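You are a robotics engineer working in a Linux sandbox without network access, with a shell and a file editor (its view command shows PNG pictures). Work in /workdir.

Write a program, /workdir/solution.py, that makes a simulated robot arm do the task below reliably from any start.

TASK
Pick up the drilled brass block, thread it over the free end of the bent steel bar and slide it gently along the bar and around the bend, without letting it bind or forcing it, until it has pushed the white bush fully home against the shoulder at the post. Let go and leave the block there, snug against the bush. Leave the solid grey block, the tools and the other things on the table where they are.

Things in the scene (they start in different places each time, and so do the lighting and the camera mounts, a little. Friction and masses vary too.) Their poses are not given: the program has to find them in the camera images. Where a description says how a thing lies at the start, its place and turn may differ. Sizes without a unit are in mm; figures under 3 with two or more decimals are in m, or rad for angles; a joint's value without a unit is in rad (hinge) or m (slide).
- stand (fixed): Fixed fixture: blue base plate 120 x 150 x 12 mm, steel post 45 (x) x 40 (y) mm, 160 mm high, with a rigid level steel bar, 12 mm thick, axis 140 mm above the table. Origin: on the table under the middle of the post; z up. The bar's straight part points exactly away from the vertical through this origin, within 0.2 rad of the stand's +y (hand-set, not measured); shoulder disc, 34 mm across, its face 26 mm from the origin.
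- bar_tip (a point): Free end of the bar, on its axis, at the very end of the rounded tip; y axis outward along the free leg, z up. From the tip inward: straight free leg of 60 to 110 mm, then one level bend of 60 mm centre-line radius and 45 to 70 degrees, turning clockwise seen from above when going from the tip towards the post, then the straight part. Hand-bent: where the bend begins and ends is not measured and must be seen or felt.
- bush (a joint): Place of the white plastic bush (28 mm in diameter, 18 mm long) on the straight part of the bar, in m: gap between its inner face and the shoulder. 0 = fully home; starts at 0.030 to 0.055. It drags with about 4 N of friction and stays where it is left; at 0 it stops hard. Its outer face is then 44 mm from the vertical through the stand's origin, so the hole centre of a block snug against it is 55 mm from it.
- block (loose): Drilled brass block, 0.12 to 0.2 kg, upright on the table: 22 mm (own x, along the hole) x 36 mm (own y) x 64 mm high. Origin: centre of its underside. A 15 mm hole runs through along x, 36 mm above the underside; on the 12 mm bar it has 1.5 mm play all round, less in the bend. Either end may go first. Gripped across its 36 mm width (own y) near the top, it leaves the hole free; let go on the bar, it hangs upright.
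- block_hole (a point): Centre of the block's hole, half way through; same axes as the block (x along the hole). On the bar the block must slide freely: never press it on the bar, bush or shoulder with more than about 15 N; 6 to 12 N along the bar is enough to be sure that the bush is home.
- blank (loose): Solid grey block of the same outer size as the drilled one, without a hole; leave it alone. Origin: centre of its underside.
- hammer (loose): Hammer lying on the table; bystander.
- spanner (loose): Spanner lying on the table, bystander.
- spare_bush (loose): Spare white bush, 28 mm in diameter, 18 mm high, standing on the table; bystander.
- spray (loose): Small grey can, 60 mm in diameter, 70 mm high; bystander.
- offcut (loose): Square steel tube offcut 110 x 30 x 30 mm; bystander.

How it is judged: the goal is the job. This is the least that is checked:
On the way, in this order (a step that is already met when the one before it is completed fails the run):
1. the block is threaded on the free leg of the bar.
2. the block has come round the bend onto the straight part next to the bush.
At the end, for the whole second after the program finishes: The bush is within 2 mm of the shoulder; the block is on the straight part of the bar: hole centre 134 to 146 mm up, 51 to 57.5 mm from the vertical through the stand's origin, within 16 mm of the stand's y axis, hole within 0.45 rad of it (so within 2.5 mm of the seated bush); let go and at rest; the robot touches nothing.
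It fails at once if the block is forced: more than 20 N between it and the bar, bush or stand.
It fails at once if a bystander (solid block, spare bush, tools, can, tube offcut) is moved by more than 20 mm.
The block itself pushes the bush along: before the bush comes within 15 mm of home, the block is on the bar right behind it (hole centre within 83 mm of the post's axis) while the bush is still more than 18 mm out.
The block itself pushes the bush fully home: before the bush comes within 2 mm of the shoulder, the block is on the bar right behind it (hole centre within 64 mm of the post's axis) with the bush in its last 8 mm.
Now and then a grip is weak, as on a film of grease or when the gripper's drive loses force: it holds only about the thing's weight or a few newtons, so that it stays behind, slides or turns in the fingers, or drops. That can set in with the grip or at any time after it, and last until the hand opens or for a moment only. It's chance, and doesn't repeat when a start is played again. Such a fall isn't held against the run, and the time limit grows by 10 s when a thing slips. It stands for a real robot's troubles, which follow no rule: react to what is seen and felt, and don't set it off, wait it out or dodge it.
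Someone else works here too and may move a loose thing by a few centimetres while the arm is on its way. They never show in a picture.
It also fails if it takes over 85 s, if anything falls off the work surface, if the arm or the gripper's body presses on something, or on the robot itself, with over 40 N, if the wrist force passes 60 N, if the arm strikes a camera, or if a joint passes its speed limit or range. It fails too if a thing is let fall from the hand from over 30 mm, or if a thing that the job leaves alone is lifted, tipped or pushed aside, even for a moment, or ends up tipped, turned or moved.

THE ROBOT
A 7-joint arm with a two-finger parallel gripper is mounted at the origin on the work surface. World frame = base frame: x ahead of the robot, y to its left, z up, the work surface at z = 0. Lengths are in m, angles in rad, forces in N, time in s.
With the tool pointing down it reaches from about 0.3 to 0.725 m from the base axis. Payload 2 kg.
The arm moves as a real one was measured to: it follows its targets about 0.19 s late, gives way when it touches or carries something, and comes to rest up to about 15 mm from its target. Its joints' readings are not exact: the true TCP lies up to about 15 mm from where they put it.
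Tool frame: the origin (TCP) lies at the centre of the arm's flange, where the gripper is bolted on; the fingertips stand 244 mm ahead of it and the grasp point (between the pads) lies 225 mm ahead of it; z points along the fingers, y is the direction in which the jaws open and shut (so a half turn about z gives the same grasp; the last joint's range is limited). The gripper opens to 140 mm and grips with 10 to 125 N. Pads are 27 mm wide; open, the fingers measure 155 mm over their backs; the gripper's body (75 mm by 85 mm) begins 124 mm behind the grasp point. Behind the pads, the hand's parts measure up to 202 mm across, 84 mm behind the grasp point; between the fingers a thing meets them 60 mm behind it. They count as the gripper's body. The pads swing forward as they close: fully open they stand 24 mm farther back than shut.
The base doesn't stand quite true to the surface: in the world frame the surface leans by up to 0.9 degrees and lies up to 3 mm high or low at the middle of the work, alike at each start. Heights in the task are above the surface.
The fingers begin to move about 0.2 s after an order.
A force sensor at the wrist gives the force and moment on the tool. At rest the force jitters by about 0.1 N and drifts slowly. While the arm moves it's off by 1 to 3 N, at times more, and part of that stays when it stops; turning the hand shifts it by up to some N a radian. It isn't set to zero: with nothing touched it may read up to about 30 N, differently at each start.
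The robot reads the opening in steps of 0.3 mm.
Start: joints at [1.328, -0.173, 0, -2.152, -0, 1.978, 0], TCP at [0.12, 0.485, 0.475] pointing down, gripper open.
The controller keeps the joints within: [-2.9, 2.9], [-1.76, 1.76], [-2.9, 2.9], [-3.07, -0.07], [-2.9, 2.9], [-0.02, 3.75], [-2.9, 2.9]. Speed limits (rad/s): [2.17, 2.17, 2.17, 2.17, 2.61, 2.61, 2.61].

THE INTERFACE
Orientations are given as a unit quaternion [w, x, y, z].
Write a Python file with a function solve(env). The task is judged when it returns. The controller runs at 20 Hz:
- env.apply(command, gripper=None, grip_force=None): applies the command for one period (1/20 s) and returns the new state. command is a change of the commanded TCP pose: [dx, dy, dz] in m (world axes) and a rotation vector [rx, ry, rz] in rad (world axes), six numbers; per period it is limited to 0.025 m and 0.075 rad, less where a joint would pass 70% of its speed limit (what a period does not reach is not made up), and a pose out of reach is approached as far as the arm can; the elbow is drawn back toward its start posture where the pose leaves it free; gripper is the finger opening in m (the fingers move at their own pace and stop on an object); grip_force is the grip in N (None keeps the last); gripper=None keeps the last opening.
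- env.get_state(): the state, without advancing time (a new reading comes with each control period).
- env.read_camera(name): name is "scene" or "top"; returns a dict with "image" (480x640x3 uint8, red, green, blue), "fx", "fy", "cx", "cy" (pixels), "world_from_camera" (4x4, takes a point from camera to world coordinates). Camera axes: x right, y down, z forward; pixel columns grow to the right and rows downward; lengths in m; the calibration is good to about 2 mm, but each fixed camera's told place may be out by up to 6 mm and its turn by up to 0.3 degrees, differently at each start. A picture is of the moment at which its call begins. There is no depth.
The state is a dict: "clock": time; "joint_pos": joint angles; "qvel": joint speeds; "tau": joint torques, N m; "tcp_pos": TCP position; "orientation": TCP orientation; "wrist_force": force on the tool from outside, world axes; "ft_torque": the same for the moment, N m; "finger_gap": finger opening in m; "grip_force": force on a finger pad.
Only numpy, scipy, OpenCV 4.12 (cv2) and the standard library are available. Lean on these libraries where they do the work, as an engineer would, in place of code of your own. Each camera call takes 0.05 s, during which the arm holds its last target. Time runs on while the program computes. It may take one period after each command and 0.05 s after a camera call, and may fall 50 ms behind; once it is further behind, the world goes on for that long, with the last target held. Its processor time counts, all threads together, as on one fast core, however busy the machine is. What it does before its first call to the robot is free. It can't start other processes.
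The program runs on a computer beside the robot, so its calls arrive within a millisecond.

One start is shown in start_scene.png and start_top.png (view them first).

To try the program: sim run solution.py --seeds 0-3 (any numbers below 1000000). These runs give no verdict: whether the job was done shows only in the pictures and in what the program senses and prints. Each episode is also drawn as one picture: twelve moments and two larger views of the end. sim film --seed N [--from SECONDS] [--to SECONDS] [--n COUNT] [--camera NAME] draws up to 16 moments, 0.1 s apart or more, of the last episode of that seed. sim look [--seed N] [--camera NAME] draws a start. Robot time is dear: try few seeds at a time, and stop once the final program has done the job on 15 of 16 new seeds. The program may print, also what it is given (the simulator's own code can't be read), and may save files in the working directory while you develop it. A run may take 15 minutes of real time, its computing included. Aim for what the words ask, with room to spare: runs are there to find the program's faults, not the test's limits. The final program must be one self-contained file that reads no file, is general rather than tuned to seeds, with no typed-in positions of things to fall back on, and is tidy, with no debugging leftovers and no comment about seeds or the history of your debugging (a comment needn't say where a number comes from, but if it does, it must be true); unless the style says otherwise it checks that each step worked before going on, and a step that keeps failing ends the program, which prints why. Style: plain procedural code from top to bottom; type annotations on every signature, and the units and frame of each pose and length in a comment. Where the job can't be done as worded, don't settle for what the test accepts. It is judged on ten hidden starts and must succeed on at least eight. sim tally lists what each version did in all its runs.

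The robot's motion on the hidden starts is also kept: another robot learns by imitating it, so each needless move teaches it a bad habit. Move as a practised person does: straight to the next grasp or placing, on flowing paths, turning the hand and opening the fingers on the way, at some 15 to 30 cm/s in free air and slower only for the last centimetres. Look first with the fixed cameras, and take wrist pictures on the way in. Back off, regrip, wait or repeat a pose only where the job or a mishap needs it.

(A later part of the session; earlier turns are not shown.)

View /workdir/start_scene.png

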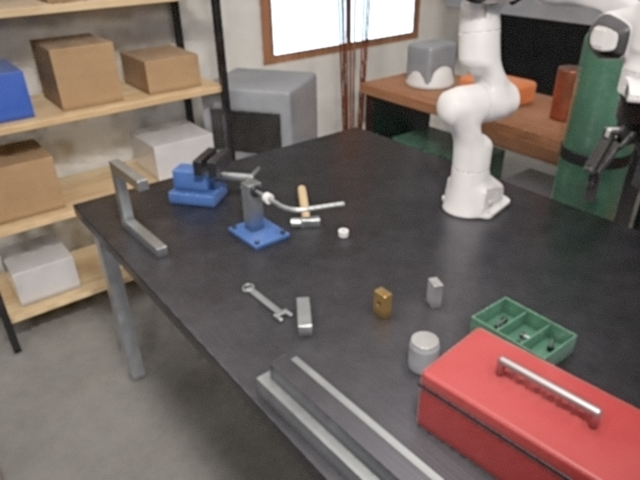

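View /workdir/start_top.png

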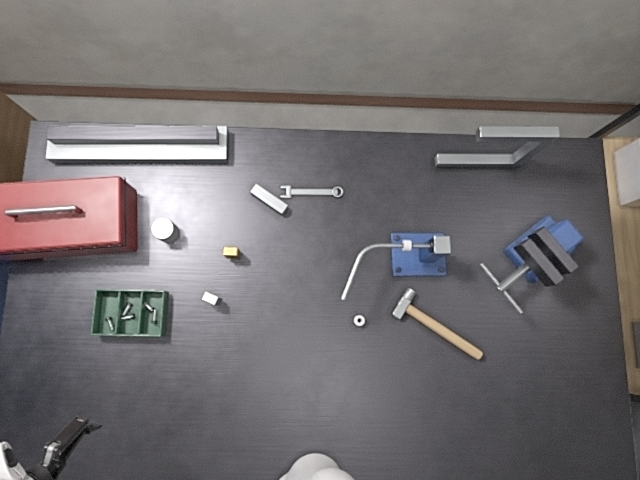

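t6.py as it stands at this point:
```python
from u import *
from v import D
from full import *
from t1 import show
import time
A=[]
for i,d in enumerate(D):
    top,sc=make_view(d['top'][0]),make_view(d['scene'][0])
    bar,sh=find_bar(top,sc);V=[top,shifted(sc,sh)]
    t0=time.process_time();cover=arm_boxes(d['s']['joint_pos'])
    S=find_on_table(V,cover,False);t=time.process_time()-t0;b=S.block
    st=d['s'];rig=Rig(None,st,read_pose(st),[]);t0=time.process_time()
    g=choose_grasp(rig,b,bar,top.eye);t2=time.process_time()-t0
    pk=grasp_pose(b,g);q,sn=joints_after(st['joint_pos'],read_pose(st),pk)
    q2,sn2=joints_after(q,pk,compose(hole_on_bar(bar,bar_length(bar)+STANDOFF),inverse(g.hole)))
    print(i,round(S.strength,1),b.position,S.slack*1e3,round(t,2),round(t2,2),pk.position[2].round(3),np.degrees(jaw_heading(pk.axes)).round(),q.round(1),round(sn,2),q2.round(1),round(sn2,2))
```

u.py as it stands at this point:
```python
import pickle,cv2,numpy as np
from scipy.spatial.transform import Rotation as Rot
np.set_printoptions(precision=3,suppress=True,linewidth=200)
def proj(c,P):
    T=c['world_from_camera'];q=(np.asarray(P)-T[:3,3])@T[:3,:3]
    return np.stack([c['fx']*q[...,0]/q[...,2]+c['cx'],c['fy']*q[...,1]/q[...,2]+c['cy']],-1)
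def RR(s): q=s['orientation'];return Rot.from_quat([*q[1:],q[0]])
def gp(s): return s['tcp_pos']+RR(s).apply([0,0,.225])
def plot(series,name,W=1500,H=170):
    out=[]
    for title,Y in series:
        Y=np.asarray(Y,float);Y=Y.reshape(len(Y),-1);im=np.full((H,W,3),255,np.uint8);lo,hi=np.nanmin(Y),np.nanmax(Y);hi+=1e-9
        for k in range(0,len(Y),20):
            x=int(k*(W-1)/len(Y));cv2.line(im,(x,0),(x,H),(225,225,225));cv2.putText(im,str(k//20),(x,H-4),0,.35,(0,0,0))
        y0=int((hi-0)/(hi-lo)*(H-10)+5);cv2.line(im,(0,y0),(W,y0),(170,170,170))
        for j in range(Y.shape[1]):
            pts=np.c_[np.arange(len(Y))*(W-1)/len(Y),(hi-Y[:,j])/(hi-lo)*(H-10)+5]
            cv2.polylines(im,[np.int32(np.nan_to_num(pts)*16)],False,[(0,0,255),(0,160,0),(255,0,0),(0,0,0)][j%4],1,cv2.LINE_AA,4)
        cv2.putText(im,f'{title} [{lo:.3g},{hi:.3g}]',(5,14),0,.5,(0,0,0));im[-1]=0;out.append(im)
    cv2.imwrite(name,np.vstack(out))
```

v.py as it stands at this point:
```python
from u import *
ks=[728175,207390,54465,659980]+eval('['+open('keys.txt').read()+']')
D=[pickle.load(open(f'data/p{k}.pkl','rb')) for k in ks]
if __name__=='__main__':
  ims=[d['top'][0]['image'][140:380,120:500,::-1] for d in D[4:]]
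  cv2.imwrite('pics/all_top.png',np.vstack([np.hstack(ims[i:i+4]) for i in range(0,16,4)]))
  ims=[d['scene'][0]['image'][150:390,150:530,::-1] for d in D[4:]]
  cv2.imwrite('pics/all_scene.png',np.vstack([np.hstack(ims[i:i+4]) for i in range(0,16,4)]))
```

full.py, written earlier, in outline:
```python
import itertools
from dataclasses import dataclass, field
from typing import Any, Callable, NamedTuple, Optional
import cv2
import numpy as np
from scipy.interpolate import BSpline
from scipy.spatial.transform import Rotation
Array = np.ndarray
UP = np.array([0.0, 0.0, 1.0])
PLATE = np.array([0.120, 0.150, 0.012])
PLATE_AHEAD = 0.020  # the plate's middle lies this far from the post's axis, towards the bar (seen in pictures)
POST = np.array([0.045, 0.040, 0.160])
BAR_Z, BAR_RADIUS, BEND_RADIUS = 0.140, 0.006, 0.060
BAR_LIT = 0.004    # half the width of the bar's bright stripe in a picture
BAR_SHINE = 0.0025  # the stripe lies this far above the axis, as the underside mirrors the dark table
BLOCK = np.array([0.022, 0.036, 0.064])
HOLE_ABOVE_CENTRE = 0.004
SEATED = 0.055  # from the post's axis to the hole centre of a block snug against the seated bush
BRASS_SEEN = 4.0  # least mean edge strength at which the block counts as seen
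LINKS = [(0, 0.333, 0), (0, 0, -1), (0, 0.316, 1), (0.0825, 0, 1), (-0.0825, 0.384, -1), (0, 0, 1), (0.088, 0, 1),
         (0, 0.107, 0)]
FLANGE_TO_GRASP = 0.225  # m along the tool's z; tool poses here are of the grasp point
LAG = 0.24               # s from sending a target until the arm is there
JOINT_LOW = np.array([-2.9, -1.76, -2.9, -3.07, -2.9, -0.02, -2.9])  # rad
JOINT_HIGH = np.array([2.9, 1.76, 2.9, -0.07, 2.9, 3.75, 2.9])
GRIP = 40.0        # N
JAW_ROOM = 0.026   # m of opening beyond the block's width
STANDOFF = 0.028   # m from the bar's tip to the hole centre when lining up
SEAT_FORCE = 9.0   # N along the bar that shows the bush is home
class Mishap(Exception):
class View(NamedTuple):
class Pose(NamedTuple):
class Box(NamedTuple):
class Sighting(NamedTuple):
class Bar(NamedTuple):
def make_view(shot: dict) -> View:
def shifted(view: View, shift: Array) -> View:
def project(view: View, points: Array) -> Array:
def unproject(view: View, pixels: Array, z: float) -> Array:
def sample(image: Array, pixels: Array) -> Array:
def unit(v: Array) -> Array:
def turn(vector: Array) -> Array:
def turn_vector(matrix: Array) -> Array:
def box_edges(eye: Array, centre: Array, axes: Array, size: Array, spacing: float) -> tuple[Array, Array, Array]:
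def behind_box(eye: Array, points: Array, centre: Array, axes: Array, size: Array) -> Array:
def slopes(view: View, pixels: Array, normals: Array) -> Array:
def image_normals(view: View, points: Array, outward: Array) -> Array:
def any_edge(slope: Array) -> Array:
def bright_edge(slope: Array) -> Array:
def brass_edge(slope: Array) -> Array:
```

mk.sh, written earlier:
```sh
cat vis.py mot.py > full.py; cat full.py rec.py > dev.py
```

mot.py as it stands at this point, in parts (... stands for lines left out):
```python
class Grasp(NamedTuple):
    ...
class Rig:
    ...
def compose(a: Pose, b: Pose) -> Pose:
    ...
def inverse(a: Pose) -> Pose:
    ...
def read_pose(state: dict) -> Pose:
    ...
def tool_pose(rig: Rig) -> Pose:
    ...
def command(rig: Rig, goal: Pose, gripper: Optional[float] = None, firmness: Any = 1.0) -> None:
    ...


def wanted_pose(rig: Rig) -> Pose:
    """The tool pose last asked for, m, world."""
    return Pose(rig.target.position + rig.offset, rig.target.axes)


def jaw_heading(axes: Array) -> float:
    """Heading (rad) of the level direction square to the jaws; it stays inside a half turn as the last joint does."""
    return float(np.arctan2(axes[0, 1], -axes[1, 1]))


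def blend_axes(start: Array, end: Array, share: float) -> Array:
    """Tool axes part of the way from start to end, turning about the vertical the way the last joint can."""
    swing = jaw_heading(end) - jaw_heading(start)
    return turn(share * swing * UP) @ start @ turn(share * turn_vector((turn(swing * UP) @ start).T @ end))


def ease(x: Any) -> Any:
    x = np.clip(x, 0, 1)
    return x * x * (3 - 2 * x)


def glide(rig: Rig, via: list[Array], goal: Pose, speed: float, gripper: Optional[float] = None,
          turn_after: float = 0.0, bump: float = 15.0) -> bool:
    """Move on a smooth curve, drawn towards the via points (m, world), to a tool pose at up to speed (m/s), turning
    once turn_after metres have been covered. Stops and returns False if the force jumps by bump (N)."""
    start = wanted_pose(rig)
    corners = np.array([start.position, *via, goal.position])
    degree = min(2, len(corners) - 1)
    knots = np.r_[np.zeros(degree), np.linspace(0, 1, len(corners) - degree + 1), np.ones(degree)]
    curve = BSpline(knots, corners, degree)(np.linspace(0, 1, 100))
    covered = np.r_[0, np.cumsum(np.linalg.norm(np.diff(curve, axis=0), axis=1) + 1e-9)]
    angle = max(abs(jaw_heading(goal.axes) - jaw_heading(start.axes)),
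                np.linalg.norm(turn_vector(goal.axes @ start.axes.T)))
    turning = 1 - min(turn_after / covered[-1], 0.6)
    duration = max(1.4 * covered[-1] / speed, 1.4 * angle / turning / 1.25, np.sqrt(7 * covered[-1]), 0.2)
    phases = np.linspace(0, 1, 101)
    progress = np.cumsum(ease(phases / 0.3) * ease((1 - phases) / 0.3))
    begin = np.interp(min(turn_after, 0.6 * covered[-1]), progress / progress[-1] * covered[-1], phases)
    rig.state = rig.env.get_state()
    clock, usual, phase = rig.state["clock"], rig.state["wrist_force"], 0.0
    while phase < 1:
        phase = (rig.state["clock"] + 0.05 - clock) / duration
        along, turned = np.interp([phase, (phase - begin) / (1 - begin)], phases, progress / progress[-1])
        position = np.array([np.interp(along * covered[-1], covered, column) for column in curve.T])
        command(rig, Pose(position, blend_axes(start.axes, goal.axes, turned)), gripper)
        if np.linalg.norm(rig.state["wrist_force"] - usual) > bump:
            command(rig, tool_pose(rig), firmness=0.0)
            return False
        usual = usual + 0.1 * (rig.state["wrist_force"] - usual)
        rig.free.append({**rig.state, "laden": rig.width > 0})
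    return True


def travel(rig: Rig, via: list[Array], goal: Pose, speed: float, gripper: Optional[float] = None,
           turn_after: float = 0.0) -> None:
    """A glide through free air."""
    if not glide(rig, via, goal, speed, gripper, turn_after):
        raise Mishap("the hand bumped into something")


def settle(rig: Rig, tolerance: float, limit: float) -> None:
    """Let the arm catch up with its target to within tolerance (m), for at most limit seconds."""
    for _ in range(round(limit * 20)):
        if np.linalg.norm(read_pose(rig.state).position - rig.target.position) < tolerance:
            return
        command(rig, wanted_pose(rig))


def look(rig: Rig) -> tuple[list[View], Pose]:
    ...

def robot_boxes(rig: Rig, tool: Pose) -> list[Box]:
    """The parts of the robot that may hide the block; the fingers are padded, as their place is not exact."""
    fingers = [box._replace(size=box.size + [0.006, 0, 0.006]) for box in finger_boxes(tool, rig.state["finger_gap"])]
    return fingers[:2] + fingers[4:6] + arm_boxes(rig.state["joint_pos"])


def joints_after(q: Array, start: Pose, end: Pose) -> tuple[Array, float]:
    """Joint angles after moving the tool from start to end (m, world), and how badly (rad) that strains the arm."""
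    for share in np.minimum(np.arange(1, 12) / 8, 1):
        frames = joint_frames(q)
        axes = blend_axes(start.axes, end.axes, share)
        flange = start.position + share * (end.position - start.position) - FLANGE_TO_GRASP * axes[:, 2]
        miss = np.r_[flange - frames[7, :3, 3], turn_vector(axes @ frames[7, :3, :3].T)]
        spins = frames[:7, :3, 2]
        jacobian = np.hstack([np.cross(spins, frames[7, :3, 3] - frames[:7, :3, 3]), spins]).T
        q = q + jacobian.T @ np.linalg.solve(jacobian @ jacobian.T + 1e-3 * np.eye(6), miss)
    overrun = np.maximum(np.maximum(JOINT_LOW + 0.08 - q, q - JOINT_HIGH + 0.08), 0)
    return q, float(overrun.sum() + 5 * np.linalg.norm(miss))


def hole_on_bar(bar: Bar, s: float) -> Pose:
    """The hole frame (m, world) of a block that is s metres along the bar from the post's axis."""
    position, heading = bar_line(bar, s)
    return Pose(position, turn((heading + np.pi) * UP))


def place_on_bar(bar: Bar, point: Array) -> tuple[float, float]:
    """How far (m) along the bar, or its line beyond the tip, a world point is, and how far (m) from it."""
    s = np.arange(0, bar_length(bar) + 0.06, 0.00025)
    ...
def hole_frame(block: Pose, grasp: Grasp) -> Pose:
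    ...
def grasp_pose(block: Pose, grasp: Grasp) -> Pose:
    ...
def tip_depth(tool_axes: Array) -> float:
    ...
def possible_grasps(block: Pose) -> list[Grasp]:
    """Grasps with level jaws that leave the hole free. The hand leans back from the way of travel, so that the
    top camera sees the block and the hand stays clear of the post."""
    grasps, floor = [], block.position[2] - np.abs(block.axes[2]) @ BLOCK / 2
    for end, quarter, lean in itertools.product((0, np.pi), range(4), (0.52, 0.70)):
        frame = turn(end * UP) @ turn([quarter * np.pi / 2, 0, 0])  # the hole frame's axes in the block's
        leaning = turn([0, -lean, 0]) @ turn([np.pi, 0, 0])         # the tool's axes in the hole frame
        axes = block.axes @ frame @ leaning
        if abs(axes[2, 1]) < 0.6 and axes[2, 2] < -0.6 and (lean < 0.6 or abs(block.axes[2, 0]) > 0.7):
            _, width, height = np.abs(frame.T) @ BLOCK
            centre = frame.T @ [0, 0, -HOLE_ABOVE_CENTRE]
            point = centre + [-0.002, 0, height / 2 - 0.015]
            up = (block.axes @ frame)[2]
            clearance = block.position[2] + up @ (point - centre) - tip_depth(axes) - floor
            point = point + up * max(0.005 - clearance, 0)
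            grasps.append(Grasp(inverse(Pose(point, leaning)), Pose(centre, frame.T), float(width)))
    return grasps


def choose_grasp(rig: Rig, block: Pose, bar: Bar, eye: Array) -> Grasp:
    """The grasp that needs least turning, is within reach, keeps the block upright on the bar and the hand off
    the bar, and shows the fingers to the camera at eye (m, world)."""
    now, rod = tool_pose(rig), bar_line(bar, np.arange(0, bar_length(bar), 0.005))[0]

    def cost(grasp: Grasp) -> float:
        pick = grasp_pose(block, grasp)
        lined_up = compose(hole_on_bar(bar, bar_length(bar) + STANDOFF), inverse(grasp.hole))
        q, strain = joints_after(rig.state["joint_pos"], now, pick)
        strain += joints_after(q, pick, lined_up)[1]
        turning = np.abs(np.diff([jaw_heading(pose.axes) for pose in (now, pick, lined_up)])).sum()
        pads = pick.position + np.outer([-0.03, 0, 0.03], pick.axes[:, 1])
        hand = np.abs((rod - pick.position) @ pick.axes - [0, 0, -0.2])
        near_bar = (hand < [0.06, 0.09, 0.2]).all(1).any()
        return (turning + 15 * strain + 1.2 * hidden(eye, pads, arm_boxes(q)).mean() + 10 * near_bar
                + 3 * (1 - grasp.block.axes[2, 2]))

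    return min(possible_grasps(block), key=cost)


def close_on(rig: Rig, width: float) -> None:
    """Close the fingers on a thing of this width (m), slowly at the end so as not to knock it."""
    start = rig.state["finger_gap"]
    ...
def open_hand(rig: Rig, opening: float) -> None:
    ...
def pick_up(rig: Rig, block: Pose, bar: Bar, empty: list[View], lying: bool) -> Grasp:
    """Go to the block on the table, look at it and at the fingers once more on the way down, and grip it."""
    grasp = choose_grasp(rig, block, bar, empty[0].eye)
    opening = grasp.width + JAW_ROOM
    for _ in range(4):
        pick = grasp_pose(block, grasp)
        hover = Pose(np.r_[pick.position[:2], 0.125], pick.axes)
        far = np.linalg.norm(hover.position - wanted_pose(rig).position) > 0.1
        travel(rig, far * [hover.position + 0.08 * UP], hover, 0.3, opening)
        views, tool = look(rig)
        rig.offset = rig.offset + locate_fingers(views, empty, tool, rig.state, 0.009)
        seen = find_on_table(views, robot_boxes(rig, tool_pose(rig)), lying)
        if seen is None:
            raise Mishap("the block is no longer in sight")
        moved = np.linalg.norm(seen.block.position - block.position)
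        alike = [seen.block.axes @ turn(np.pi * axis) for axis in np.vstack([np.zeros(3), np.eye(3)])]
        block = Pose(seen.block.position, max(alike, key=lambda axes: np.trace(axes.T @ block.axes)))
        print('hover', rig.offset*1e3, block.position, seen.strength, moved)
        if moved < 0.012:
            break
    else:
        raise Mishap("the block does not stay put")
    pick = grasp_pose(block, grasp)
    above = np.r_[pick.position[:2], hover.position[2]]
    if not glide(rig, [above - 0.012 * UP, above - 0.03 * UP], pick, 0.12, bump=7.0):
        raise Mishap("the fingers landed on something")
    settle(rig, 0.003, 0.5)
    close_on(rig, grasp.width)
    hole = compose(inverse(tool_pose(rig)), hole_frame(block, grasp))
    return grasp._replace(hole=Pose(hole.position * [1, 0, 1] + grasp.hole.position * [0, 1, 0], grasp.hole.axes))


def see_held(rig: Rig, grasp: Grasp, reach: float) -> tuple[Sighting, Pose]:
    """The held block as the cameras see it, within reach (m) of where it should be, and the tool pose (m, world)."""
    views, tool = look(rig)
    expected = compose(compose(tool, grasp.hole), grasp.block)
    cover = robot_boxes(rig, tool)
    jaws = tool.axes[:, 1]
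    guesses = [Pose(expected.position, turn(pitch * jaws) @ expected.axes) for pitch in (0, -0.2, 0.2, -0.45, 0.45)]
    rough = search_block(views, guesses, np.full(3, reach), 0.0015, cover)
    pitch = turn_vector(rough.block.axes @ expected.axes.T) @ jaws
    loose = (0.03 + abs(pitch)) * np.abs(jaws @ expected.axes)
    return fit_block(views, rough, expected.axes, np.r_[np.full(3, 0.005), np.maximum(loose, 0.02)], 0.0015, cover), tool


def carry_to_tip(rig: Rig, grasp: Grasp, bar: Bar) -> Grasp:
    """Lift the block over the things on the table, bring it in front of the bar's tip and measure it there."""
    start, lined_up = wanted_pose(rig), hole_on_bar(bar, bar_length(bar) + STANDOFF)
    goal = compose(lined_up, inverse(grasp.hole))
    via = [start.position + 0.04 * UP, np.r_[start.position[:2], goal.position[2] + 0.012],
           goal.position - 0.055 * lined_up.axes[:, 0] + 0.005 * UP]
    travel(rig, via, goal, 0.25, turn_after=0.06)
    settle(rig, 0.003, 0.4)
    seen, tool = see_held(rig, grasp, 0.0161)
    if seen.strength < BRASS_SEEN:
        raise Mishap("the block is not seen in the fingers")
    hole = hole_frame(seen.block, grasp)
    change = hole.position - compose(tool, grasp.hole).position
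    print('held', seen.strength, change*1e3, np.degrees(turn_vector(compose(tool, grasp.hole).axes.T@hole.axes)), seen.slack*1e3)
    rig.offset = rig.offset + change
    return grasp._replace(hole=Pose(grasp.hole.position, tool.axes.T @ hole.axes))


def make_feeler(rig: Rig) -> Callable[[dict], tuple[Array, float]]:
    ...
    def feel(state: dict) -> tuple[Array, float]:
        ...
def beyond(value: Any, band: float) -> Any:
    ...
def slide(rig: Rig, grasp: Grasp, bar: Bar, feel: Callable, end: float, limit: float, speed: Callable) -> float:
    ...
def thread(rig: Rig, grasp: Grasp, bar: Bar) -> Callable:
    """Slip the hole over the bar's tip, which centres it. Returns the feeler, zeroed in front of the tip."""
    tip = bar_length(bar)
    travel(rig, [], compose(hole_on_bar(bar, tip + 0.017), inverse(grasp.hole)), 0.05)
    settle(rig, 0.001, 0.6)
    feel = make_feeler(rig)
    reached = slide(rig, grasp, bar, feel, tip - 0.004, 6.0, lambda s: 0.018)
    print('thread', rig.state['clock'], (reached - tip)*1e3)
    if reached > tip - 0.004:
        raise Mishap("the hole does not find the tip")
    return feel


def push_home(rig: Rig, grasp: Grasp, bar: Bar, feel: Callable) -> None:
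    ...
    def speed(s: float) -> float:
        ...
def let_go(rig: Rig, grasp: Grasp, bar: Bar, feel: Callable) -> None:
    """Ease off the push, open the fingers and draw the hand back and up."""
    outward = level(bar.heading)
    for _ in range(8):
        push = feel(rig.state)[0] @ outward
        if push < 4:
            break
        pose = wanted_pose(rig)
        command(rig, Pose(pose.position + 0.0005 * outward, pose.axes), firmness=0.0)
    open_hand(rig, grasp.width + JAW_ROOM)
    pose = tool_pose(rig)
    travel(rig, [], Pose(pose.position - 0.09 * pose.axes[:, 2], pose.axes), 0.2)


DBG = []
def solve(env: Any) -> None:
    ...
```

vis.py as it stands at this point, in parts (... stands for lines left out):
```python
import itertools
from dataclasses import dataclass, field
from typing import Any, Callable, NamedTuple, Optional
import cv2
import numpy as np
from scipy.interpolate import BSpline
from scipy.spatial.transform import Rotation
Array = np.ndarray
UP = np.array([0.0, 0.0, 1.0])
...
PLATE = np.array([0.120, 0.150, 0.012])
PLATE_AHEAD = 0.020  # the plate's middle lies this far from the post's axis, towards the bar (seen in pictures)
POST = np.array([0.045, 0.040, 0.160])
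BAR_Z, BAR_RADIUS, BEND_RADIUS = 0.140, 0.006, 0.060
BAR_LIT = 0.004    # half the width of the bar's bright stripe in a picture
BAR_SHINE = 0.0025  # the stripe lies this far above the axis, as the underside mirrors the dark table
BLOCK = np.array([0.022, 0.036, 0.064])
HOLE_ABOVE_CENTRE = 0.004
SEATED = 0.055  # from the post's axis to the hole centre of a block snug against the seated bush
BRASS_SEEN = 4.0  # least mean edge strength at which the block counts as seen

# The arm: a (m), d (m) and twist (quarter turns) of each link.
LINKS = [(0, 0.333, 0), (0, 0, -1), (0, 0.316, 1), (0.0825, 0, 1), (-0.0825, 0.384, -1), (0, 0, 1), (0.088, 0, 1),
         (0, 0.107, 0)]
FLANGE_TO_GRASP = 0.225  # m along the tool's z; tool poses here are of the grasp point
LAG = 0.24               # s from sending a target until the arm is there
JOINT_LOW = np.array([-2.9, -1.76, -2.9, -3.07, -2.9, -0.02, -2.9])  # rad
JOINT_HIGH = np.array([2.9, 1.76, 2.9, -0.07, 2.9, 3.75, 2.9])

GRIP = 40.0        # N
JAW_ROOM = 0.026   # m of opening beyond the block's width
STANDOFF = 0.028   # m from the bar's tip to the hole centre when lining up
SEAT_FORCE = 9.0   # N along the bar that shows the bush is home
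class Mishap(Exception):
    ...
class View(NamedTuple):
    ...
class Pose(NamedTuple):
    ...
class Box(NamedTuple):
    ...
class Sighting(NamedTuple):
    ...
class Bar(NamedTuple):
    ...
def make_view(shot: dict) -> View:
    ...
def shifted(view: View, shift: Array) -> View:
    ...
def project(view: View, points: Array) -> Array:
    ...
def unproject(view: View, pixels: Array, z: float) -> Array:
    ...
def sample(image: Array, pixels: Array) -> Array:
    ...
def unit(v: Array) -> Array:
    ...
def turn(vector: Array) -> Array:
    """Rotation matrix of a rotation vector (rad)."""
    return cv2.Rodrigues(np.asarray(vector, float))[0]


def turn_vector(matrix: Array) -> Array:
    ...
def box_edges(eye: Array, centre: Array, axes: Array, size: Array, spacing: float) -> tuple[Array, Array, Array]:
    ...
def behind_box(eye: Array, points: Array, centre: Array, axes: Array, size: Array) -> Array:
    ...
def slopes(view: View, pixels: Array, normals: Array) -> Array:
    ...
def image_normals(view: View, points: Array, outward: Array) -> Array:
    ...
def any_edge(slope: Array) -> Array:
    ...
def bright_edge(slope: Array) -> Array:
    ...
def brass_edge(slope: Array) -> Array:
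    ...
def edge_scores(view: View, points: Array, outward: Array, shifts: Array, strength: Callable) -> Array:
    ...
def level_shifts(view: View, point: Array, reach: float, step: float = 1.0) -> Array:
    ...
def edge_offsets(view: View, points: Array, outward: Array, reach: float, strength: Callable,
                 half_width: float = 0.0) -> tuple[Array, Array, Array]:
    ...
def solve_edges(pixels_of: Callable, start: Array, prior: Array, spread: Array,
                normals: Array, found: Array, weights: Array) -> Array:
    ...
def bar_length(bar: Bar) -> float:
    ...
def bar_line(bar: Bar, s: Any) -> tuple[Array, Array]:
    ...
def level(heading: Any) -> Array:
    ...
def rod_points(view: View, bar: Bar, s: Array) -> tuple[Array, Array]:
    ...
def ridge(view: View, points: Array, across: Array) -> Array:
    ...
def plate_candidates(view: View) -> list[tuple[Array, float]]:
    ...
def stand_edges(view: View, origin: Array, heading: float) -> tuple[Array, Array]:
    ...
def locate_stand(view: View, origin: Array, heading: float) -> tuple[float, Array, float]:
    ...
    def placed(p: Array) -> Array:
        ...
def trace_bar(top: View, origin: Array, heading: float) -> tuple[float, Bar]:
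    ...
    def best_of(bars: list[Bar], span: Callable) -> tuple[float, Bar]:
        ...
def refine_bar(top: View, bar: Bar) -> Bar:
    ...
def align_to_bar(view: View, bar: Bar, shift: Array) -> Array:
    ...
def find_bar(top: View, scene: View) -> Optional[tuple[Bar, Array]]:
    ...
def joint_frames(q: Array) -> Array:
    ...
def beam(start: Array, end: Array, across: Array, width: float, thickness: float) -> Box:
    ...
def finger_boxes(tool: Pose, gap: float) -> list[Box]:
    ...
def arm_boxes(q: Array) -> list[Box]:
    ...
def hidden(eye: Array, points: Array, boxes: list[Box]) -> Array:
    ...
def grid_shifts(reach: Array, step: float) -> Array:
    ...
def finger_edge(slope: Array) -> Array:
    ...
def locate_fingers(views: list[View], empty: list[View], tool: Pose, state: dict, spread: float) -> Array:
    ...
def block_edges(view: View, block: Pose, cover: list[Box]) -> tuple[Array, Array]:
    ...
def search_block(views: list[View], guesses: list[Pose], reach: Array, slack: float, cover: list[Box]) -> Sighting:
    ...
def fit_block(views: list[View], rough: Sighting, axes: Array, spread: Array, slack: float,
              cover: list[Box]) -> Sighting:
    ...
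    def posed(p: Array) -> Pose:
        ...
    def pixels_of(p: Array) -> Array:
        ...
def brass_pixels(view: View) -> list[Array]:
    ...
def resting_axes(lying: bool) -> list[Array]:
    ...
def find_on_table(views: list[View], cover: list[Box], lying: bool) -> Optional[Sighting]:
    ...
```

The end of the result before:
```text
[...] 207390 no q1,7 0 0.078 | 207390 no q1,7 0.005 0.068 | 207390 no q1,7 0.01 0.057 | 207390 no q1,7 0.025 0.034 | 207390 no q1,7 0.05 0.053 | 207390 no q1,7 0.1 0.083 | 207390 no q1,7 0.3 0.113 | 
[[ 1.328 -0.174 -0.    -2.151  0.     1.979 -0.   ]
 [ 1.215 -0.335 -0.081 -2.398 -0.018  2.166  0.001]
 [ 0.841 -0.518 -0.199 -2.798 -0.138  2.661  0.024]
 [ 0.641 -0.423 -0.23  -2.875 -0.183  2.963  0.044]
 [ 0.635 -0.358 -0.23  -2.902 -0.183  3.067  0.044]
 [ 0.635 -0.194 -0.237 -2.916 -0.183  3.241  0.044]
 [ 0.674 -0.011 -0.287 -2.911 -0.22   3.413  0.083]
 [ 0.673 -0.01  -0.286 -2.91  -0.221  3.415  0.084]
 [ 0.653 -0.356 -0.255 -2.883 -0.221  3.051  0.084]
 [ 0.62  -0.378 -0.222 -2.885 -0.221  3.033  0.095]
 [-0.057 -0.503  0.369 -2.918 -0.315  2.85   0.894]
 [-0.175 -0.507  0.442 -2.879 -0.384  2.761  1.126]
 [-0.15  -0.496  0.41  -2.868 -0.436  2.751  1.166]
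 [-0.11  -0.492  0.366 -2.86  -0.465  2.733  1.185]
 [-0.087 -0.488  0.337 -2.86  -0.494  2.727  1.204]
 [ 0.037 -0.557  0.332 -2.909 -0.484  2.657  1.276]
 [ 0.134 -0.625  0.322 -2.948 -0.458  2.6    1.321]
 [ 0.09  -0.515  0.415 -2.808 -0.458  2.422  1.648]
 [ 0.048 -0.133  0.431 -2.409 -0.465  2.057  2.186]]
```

```bash
cd /workdir; python3 - <<'E'
s=open('mot.py').read()
i=s.index("def joints_after");j=s.index("def hole_on_bar")
s=s[:i]+'''def joints_after(q: Array, start: Pose, end: Pose) -> tuple[Array, float]:
    """Joint angles after moving the tool from start to end (m, world) as the controller roughly would, and how badly
    (rad) that strains the joints' ranges or the arm's reach."""
    overrun = 0.0
    for share in ease(np.arange(1, 19) / 16):
        frames = joint_frames(q)
        axes = blend_axes(start.axes, end.axes, share)
        flange = start.position + share * (end.position - start.position) - FLANGE_TO_GRASP * axes[:, 2]
        miss = np.r_[flange - frames[7, :3, 3], turn_vector(axes @ frames[7, :3, :3].T)]
        spins = frames[:7, :3, 2]
        jacobian = np.hstack([np.cross(spins, frames[7, :3, 3] - frames[:7, :3, 3]), spins]).T
        pull = 0.09 * (POSTURE - q) * [0, 1, 1, 1, 1, 1, 0]
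        q = q + pull + jacobian.T @ np.linalg.solve(jacobian @ jacobian.T + 1e-3 * np.eye(6), miss - jacobian @ pull)
        overrun = max(overrun, np.max(JOINT_LOW + 0.08 - q), np.max(q - JOINT_HIGH + 0.08))
    return q, float(overrun + 5 * max(np.linalg.norm(miss) - 0.005, 0))


'''+s[j:]
open('mot.py','w').write(s)
s=open('vis.py').read()
s=s.replace("JOINT_LOW =","POSTURE = np.array([1.328, -0.173, 0, -2.152, 0, 1.978, 0])          # rad, which the controller draws the elbow to\nJOINT_LOW =")
open('vis.py','w').write(s)
E
sh mk.sh; python3 t6.py | cut -c1-3,55-; sim run dev.py --seeds 0-1
```

```text
0 60.02 0.052 57.0 [ 0.6  0.4 -0.3 -2.1  1.1  2.7 -1.7] 0.0 [ 0.4 -0.  -0.  -2.4  2.4  3.7 -1.8] 0.02
1 40.02 0.053 31.0 [ 0.8 -0.  -0.4 -2.9 -0.3  3.4  0.1] 0.0 [ 0.2  0.2  0.3 -2.1  2.3  3.9 -1.5] 0.24
2 60.02 0.055 -58.0 [ 0.8  0.7 -0.2 -1.5 -0.4  2.1  1.9] 0.0 [ 0.6 -0.3 -0.2 -2.6 -0.8  2.4  1.8] 0.0
3 50.02 0.052 -74.0 [ 0.7  0.8 -0.2 -1.4 -0.4  2.   1.9] 0.0 [ 0.5  0.2 -0.2 -2.1 -0.6  2.4  1.6] 0.0
4 50.02 0.053 -123.0 [ 0.7  0.6 -0.1 -1.6 -0.1  1.7  2.8] 0.0 [ 0.3 -0.2 -0.2 -2.6 -0.9  2.6  1.5] 0.0
5 60.02 0.053 63.0 [ 1.9 -0.3 -1.5 -2.7  0.6  3.1 -1.4] 0.0 [ 1.6  0.7 -1.3 -2.   0.3  2.3  1.2] 0.0
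6 40.02 0.049 70.0 [ 0.8  0.3 -0.6 -2.3  1.2  2.5 -1.9] 0.0 [ 0.2 -0.   0.5 -2.4  2.4  3.8 -1.5] 0.14
7 60.02 0.053 -54.0 [ 0.6  0.1  0.2 -2.5 -0.7  2.3  2.3] 0.0 [ 0.4  0.  -0.1 -2.3 -0.8  2.5  1.5] 0.0
8 50.02 0.049 0.0 [ 0.9  0.3 -0.3 -2.3 -0.9  2.9  1.5] 0.0 [ 0.4 -0.7 -0.3 -3.  -1.   2.6  1.3] 0.0
9 40.02 0.053 -81.0 [ 0.7  0.5 -0.1 -1.8 -0.5  2.   2.3] 0.0 [ 0.4 -0.6 -0.3 -3.  -0.9  2.7  1.2] 0.0
10  0.02 0.052 -15.0 [ 0.6  0.3 -0.2 -2.3 -1.   2.9  1.6] 0.0 [ 0.3 -0.2 -0.2 -2.6 -0.9  2.7  1.3] 0.0
11  0.02 0.051 -76.0 [ 0.9  0.7 -0.2 -1.5 -0.4  1.9  2.2] 0.0 [ 0.5 -0.2 -0.3 -2.6 -0.8  2.4  1.7] 0.0
12  0.02 0.052 -52.0 [ 0.8  0.4 -0.1 -2.  -0.6  2.3  2.1] 0.0 [ 0.4 -0.1 -0.2 -2.5 -0.8  2.5  1.7] 0.0
13  0.02 0.051 33.0 [ 0.8  0.3 -0.1 -2.4  0.2  3.2 -0.1] 0.0 [ 1.4  0.5 -1.  -1.9 -0.1  2.3  1.5] 0.0
14  0.02 0.055 -55.0 [ 0.6  0.3 -0.1 -2.1 -0.7  2.3  2. ] 0.0 [ 0.1 -0.5 -0.4 -2.9 -0.9  2.8  0.9] 0.0
15  0.02 0.054 -27.0 [ 0.7  0.4 -0.2 -2.1 -0.8  2.7  1.7] 0.0 [ 0.3 -0.2 -0.3 -2.6 -0.9  2.7  1.4] 0.0
16  0.02 0.053 44.0 [ 0.8  0.3 -0.5 -2.3  1.3  2.7 -1.7] 0.0 [-0.6 -0.6  0.8 -2.9  0.6  2.9  0. ] 0.0
17  0.02 0.049 -69.0 [ 0.7  0.6 -0.2 -1.6 -0.5  2.2  2. ] 0.0 [ 0.4 -0.4 -0.2 -2.8 -0.9  2.6  1.5] 0.0
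18  0.02 0.053 -92.0 [ 0.9  0.5 -0.  -1.8 -0.3  1.9  2.7] 0.0 [ 0.2 -0.6 -0.5 -3.  -1.   2.7  1. ] 0.0
19  0.02 0.05 38.0 [ 0.5  0.3  0.  -2.3  0.9  3.1 -1. ] 0.0 [ 2.3  0.8 -1.9 -2.8  0.7  2.7  0.4] 0.0
seed 0: ran (1.64 s, 0.24 s of it while the program computed)
  peaks (forces smoothed over 0.04 s; joint_speed as a share of its limit): {'wrist_N': 0.05, 'joint_speed': 0.0}
  printed:
    key 728175
    Bar(x=np.float64(0.6412779299315333), y=np.float64(-0.2483784911003712), heading=np.float64(1.6398219585453069), straight=np.float64(0.15501052016859293), bend=np.float64(1.0991511974307888), leg=np.float64(0.09200000000000007)) [0.633 0.228 0.034] [5.604 1.939 0.   ]
    Traceback (most recent call last):
      File "/workdir/dev.py", line 1003, in solve
        try: _solve(e)
             ~~~~~~^^^
      File "/workdir/dev.py", line 978, in solve
        grasp = pick_up(rig, seen.block, bar, empty, False)
      File "/workdir/dev.py", line 814, in pick_up
        travel(rig, far * [hover.position + 0.08 * UP], hover, 0.3, opening)
                    ~~~~^~~~~~~~~~~~~~~~~~~~~~~~~~~~~~
    TypeError: can't multiply sequence by non-int of type 'numpy.bool'
    
    weak at None  0 gaps []
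seed 1: ran (1.62 s, 0.23 s of it while the program computed)
  peaks (forces smoothed over 0.04 s; joint_speed as a share of its limit): {'wrist_N': 0.05, 'joint_speed': 0.0}
  printed:
    key 207390
    Bar(x=np.float64(0.657629891776063), y=np.float64(-0.22770924652479954), heading=np.float64(1.5388178733983582), straight=np.float64(0.14147747650704826), bend=np.float64(0.971839135823969), leg=np.float64(0.10000000000000007)) [0.437 0.223 0.036] [-4.401 -0.562  0.   ]
    Traceback (most recent call last):
      File "/workdir/dev.py", line 1003, in solve
        try: _solve(e)
             ~~~~~~^^^
      File "/workdir/dev.py", line 978, in solve
        grasp = pick_up(rig, seen.block, bar, empty, False)
      File "/workdir/dev.py", line 814, in pick_up
        travel(rig, far * [hover.position + 0.08 * UP], hover, 0.3, opening)
                    ~~~~^~~~~~~~~~~~~~~~~~~~~~~~~~~~~~
    TypeError: can't multiply sequence by non-int of type 'numpy.bool'
    
    weak at None  0 gaps []
2 run
```

```bash
cd /workdir; python3 - <<'E'
s=open('mot.py').read()
i=s.index("def jaw_heading");j=s.index("def settle")
s=s[:i]+'''def jaw_heading(axes: Array) -> float:
    """Heading (rad) of the level direction square to the jaws, cut where the last joint's range ends."""
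    return float((np.arctan2(axes[0, 1], -axes[1, 1]) + 2.75) % (2 * np.pi) - 2.75)


def ease(x: Any) -> Any:
    x = np.clip(x, 0, 1)
    return x * x * (3 - 2 * x)


def plan(start: Pose, via: list[Array], goal: Pose, speed: float, turn_after: float = 0.0) -> list[Pose]:
    """Tool poses (m, world), one for each control period, along a smooth curve that is drawn towards the via points,
    at up to speed (m/s). The hand starts to turn after turn_after metres, the way round that the last joint can.
    In a wide turn it leans less on the way, which keeps the wrist from straightening."""
    corners = np.array([start.position, *via, goal.position])
    degree = min(2, len(corners) - 1)
    knots = np.r_[np.zeros(degree), np.linspace(0, 1, len(corners) - degree + 1), np.ones(degree)]
    curve = BSpline(knots, corners, degree)(np.linspace(0, 1, 100))
    covered = np.r_[0, np.cumsum(np.linalg.norm(np.diff(curve, axis=0), axis=1) + 1e-9)]
    phases = np.linspace(0, 1, 101)
    progress = np.cumsum(ease(phases / 0.3) * ease((1 - phases) / 0.3))
    progress /= progress[-1]
    begin = np.interp(min(turn_after / covered[-1], 0.4), progress, phases)
    swing = jaw_heading(goal.axes) - jaw_heading(start.axes)
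    tilt = turn_vector((turn(swing * UP) @ start.axes).T @ goal.axes)
    duration = max(1.4 * covered[-1] / speed, 1.15 * np.hypot(swing, np.linalg.norm(tilt)) / (1 - begin),
                   np.sqrt(7 * covered[-1]), 0.2)
    poses = []
    for phase in np.linspace(0, 1, int(duration * 20) + 2)[1:]:
        along, turned = np.interp([phase, (phase - begin) / (1 - begin)], phases, progress)
        axes = turn(turned * swing * UP) @ start.axes @ turn(turned * tilt)
        upright = min(0.5, 0.45 * abs(swing)) * np.sin(np.pi * turned) * np.array([-axes[1, 2], axes[0, 2], 0])
        poses.append(Pose(np.array([np.interp(along * covered[-1], covered, column) for column in curve.T]),
                          turn(upright) @ axes))
    return poses


def follow(rig: Rig, path: list[Pose], gripper: Optional[float] = None, bump: float = 15.0) -> None:
    """Move along a planned path (m, world) through free air. A jump of the force by bump (N) stops the arm."""
    usual = rig.state["wrist_force"]
    for pose in path:
        command(rig, pose, gripper)
        if np.linalg.norm(rig.state["wrist_force"] - usual) > bump:
            command(rig, tool_pose(rig), firmness=0.0)
            raise Mishap("the hand bumped into something")
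        usual = usual + 0.1 * (rig.state["wrist_force"] - usual)
        rig.free.append({**rig.state, "laden": rig.width > 0})


'''+s[j:]
i=s.index("def joints_after");j=s.index("def hole_on_bar")
s=s[:i]+'''def rehearse(q: Array, path: list[Pose]) -> tuple[Array, float]:
    """Joint angles at the end of a path (m, world), roughly as the controller would find them, and the path's cost:
    the joints' travel (rad), and much more for straining their range or speed or the arm's reach."""
    travel, strain = 0.0, 0.0
    for pose in path[::3] + path[-1:]:
        frames = joint_frames(q)
        flange = pose.position - FLANGE_TO_GRASP * pose.axes[:, 2]
        miss = np.r_[flange - frames[7, :3, 3], cv2.Rodrigues(pose.axes @ frames[7, :3, :3].T)[0][:, 0]]
        spins = frames[:7, :3, 2]
        jacobian = np.hstack([np.cross(spins, frames[7, :3, 3] - frames[:7, :3, 3]), spins]).T
        pull = 0.07 * (POSTURE - q) * [0, 1, 1, 1, 1, 1, 0]
        step = pull + jacobian.T @ np.linalg.solve(jacobian @ jacobian.T + 1e-3 * np.eye(6), miss - jacobian @ pull)
        q, travel = q + step, travel + float(np.linalg.norm(step))
        strain = max(strain, np.max(JOINT_LOW + 0.08 - q), np.max(q - JOINT_HIGH + 0.08), np.abs(step).max() - 0.26,
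                     q[3] + 0.8)
    return q, travel + 20 * strain


def path_to_hover(start: Pose, pick: Pose) -> list[Pose]:
    """Path (m, world) to the place above a pick pose from which the fingers come straight down."""
    hover = Pose(pick.position + 0.07 * UP, pick.axes)
    if hover.position[2] < 0.12:
        hover = hover._replace(position=np.r_[pick.position[:2], 0.12])
    far = np.linalg.norm(hover.position - start.position) > 0.1
    return plan(start, [hover.position + 0.08 * UP] if far else [], hover, 0.3)


def path_to_tip(start: Pose, grasp: Grasp, bar: Bar) -> list[Pose]:
    """Path (m, world) up over the things on the table and round to the front of the bar's tip."""
    lined_up = hole_on_bar(bar, bar_length(bar) + STANDOFF)
    goal = compose(lined_up, inverse(grasp.hole))
    via = [start.position + 0.04 * UP, np.r_[start.position[:2], goal.position[2] + 0.012],
           goal.position - 0.055 * lined_up.axes[:, 0] + 0.005 * UP]
    return plan(start, via, goal, 0.25, turn_after=0.06)


'''+s[j:]
s=s.replace('''    for end, quarter, lean in itertools.product((0, np.pi), range(4), (0.52, 0.70)):''','''    for end, quarter, lean, half_turn in itertools.product((0, np.pi), range(4), (0.52, 0.70), (0, np.pi)):''')
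s=s.replace("turn([0, -lean, 0]) @ turn([np.pi, 0, 0])         # the tool's axes in the hole frame","turn([0, -lean, 0]) @ turn([np.pi, 0, 0]) @ turn(half_turn * UP)  # the tool's in the hole frame")
i=s.index("        lined_up = compose(hole_on_bar(bar, bar_length(bar) + STANDOFF), inverse(grasp.hole))");j=s.index("        pads = ")
s=s[:i]+'''        approach = path_to_hover(now, pick)
        q, reaching = rehearse(rig.state["joint_pos"], approach + plan(approach[-1], [], pick, 0.2))
        _, carrying = rehearse(q, path_to_tip(pick, grasp, bar))
'''+s[j:]
s=s.replace("turning + 15 * strain + 1.2","reaching + carrying + 1.2").replace("+ 3 * (1 - grasp.block.axes[2, 2]))","+ 10 * (1 - grasp.block.axes[2, 2]))")
i=s.index("        pick = grasp_pose(block, grasp)\n        hover");j=s.index("        views, tool = look(rig)\n        rig.offset")
s=s[:i]+"        follow(rig, path_to_hover(wanted_pose(rig), grasp_pose(block, grasp)), opening)\n"+s[j:]
s=s.replace('''    above = np.r_[pick.position[:2], hover.position[2]]
    if not glide(rig, [above - 0.012 * UP, above - 0.03 * UP], pick, 0.12, bump=7.0):
        raise Mishap("the fingers landed on something")
''','''    follow(rig, plan(wanted_pose(rig), [pick.position + 0.058 * UP, pick.position + 0.04 * UP], pick, 0.12), bump=7.0)
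''')
i=s.index("    start, lined_up = wanted_pose(rig)");j=s.index("    settle(rig, 0.003, 0.4)")
s=s[:i]+"    follow(rig, path_to_tip(wanted_pose(rig), grasp, bar))\n"+s[j:]
s=s.replace("travel(rig, [], compose(hole_on_bar(bar, tip + 0.017), inverse(grasp.hole)), 0.05)","follow(rig, plan(wanted_pose(rig), [], compose(hole_on_bar(bar, tip + 0.017), inverse(grasp.hole)), 0.05))")
s=s.replace("travel(rig, [], Pose(pose.position - 0.09 * pose.axes[:, 2], pose.axes), 0.2)","follow(rig, plan(wanted_pose(rig), [], Pose(pose.position - 0.09 * pose.axes[:, 2], pose.axes), 0.2))")
s=s.replace("    return min(possible_grasps(block), key=cost)","    return min(possible_grasps(block), key=cost)")
open('mot.py','w').write(s)
s=open('vis.py').read()
s=s.replace("    return cv2.Rodrigues(np.asarray(vector, float))[0]","    return cv2.Rodrigues(np.array(vector, float))[0]")
open('vis.py','w').write(s)
E
sh mk.sh; cat > t8.py <<'E'
from u import *
from v import D
from full import *
import time
rng=np.random.default_rng(0);st=D[0]['s'];eye=np.array([.38,.03,1.24])
def sim(q,path):
    Q=[]
    for pose in path:
        for it in range(2):
            f=joint_frames(q);miss=np.r_[pose.position-.225*pose.axes[:,2]-f[7,:3,3],turn_vector(pose.axes@f[7,:3,:3].T)];sp=f[:7,:3,2]
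            J=np.hstack([np.cross(sp,f[7,:3,3]-f[:7,:3,3]),sp]).T;P=J.T@np.linalg.inv(J@J.T+1e-4*np.eye(6))
            q=q+P@miss+(it==0)*.027*(np.eye(7)-P@J)@(np.r_[0,1,1,1,1,1,0]*(POSTURE-q))
        Q.append(q)
    return np.array(Q)
for i in range(150):
    bar=Bar(rng.uniform(.54,.69),rng.uniform(-.32,-.1),np.pi/2+rng.uniform(-.22,.22),rng.uniform(.125,.16),rng.uniform(.785,1.22),rng.uniform(.06,.11))
    rod=bar_line(bar,np.linspace(0,bar_length(bar),60))[0]
    while 1:
        p=np.r_[rng.uniform(.37,.69),rng.uniform(.15,.39),.034]
        if np.hypot(*p[:2])<.73 and np.linalg.norm((rod-p)[:,:2],axis=1).min()>.1:break
    b=Pose(p,turn(rng.uniform(0,np.pi)*UP));rig=Rig(None,st,read_pose(st),[]);t0=time.process_time()
    g=choose_grasp(rig,b,bar,eye);t=time.process_time()-t0
    pk=grasp_pose(b,g);a=path_to_hover(read_pose(st),pk);a+=plan(a[-1],[],pk,.12)+[pk]*15;c=path_to_tip(pk,g,bar)
    e=[compose(hole_on_bar(bar,s),inverse(g.hole)) for s in np.linspace(bar_length(bar)+STANDOFF,.055,150)]
    Q=sim(st['joint_pos'],a+c+[c[-1]]*20+e)
    sp=(np.abs(np.diff(Q,axis=0))*20/[2.17,2.17,2.17,2.17,2.61,2.61,2.61]).max();mar=np.minimum(Q-JOINT_LOW,JOINT_HIGH-Q).min(0)
    cl=1
    for ps in a+c:
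        blk=compose(compose(ps,g.hole),g.block)
        for bx in finger_boxes(ps,.05)+([Box(*blk,BLOCK)] if any(ps is z for z in c) else [])+[beam(ps.position-.124*ps.axes[:,2],ps.position-.3*ps.axes[:,2],ps.axes[:,0],.085,.1)]:
            cl=min(cl,np.linalg.norm(np.maximum(np.abs((rod-bx.centre)@bx.axes)-bx.size/2,0),axis=1).min())
    h=hole_frame(b,g).axes[:,0]
    if sp>.7 or mar.min()<.08 or cl<.012 or i<5 or np.abs(Q[:,2]).max()>1.2: print(i,p,rod[-1][:2],'G',round(np.degrees(np.arctan2(h[1],h[0]))),'tool',round(np.degrees(jaw_heading(pk.axes))),'sp',sp.round(2),'mar',mar.argmin()+1,mar.min().round(2),'cl',round(cl*1e3),'q3',np.abs(Q[:,2]).max().round(1),len(a),len(c),round(t,2),g.block.axes[2,2].round())
E
python3 t8.py
```

```text
0 [0.564 0.325 0.034] [ 0.552 -0.015] G -82 tool 98 sp 0.68 mar 4 0.47 cl 17 q3 0.3 79 48 0.05 1.0
1 [0.426 0.357 0.034] [0.653 0.137] G -83 tool 97 sp 0.39 mar 2 0.9 cl 17 q3 0.3 67 43 0.05 1.0
2 [0.567 0.242 0.034] [0.521 0.017] G -1 tool -1 sp 0.58 mar 4 0.41 cl 17 q3 0.3 83 37 0.04 1.0
3 [0.601 0.276 0.034] [0.592 0.062] G 56 tool -124 sp 0.4 mar 4 0.62 cl 17 q3 0.3 114 152 0.05 1.0
4 [0.56  0.231 0.034] [0.477 0.082] G -110 tool 70 sp 0.81 mar 4 0.23 cl 17 q3 0.3 83 51 0.05 1.0
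13 [0.55  0.212 0.034] [0.483 0.13 ] G -136 tool 44 sp 0.8 mar 4 0.55 cl 17 q3 0.3 83 54 0.05 1.0
14 [0.629 0.285 0.034] [ 0.607 -0.025] G 52 tool 52 sp 0.85 mar 4 0.6 cl 17 q3 0.4 86 50 0.05 1.0
19 [0.609 0.357 0.034] [0.605 0.013] G 44 tool 44 sp 0.74 mar 4 0.58 cl 17 q3 0.3 83 49 0.05 1.0
20 [0.55  0.289 0.034] [0.427 0.056] G 35 tool 35 sp 0.79 mar 4 0.09 cl 17 q3 0.4 80 43 0.05 1.0
21 [0.617 0.385 0.034] [0.583 0.048] G -74 tool 106 sp 1.08 mar 4 0.66 cl 17 q3 0.3 83 48 0.05 1.0
22 [0.678 0.167 0.034] [ 0.464 -0.058] G -90 tool 90 sp 0.87 mar 4 0.11 cl 17 q3 0.3 95 49 0.05 1.0
28 [0.626 0.227 0.034] [ 0.456 -0.023] G -37 tool 143 sp 0.45 mar 4 0.07 cl 17 q3 0.4 88 48 0.04 1.0
30 [0.531 0.331 0.034] [0.417 0.064] G -16 tool -16 sp 0.68 mar 4 0.01 cl 17 q3 0.3 76 46 0.04 1.0
35 [0.586 0.237 0.034] [0.578 0.127] G -121 tool 59 sp 1.04 mar 2 0.8 cl 17 q3 0.3 85 45 0.05 1.0
36 [0.623 0.284 0.034] [ 0.581 -0.037] G 40 tool 40 sp 0.81 mar 4 0.53 cl 17 q3 0.4 86 46 0.05 1.0
47 [0.536 0.261 0.034] [0.508 0.015] G -128 tool 52 sp 0.81 mar 4 0.3 cl 17 q3 0.3 80 56 0.05 1.0
48 [0.54  0.352 0.034] [0.43  0.042] G -92 tool 88 sp 0.93 mar 4 0.03 cl 17 q3 0.3 77 50 0.04 1.0
52 [0.486 0.288 0.034] [0.437 0.068] G -85 tool 95 sp 0.75 mar 4 0.19 cl 17 q3 0.3 74 38 0.04 1.0
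53 [0.559 0.232 0.034] [0.475 0.058] G -125 tool 55 sp 0.89 mar 4 0.28 cl 17 q3 0.3 83 53 0.05 1.0
57 [0.525 0.39  0.034] [0.413 0.014] G -40 tool 140 sp 0.46 mar 4 0.06 cl 17 q3 0.3 74 56 0.04 1.0
68 [0.458 0.375 0.034] [0.436 0.034] G 5 tool 185 sp 0.56 mar 4 0.06 cl 17 q3 0.3 78 50 0.04 1.0
76 [0.6   0.246 0.034] [ 0.518 -0.029] G -90 tool 90 sp 0.83 mar 4 0.22 cl 17 q3 0.4 85 46 0.05 1.0
77 [0.519 0.349 0.034] [0.485 0.146] G -86 tool 94 sp 0.94 mar 4 0.51 cl 17 q3 0.2 75 35 0.04 1.0
79 [0.496 0.34  0.034] [ 0.485 -0.036] G -96 tool 84 sp 0.72 mar 4 0.25 cl 17 q3 0.3 73 52 0.05 1.0
94 [0.546 0.319 0.034] [0.439 0.045] G -99 tool 81 sp 0.98 mar 4 0.11 cl 17 q3 0.2 78 46 0.05 1.0
96 [0.555 0.274 0.034] [0.475 0.001] G -87 tool 93 sp 0.76 mar 4 0.17 cl 17 q3 0.3 81 45 0.04 1.0
98 [0.665 0.231 0.034] [0.439 0.02 ] G -42 tool -42 sp 0.45 mar 4 0.05 cl 17 q3 0.4 91 50 0.05 1.0
99 [0.576 0.368 0.034] [0.583 0.067] G 53 tool 53 sp 0.87 mar 4 0.65 cl 17 q3 0.4 79 54 0.05 1.0
111 [0.583 0.324 0.034] [ 0.425 -0.078] G -79 tool 101 sp 0.67 mar 4 0.04 cl 17 q3 0.4 81 60 0.05 1.0
112 [0.537 0.286 0.034] [0.49  0.095] G -87 tool 93 sp 0.83 mar 4 0.49 cl 17 q3 0.3 79 34 0.04 1.0
113 [0.549 0.341 0.034] [0.55  0.105] G -101 tool 79 sp 1.23 mar 4 0.62 cl 17 q3 0.2 78 37 0.04 1.0
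118 [0.52  0.231 0.034] [0.454 0.101] G -119 tool 61 sp 0.78 mar 4 0.31 cl 17 q3 0.3 80 49 0.05 1.0
119 [0.616 0.154 0.034] [ 0.522 -0.021] G 23 tool 23 sp 0.71 mar 4 0.2 cl 17 q3 0.5 91 37 0.06 1.0
122 [0.52  0.283 0.034] [ 0.501 -0.038] G -110 tool 70 sp 0.82 mar 4 0.37 cl 17 q3 0.3 77 46 0.05 1.0
125 [0.621 0.242 0.034] [0.538 0.114] G 19 tool 19 sp 0.71 mar 4 0.45 cl 17 q3 0.4 87 32 0.05 1.0
132 [0.677 0.189 0.034] [0.603 0.063] G 16 tool 16 sp 0.85 mar 6 0.6 cl 17 q3 0.4 94 38 0.05 1.0
141 [0.481 0.29  0.034] [0.406 0.038] G -34 tool 146 sp 0.5 mar 4 -0.04 cl 17 q3 0.3 74 43 0.04 1.0
142 [0.489 0.362 0.034] [ 0.487 -0.062] G -120 tool 60 sp 0.85 mar 4 0.33 cl 17 q3 0.3 72 57 0.05 1.0
145 [0.497 0.24  0.034] [0.412 0.055] G -87 tool 93 sp 0.77 mar 4 0.07 cl 17 q3 0.3 77 37 0.05 1.0
```

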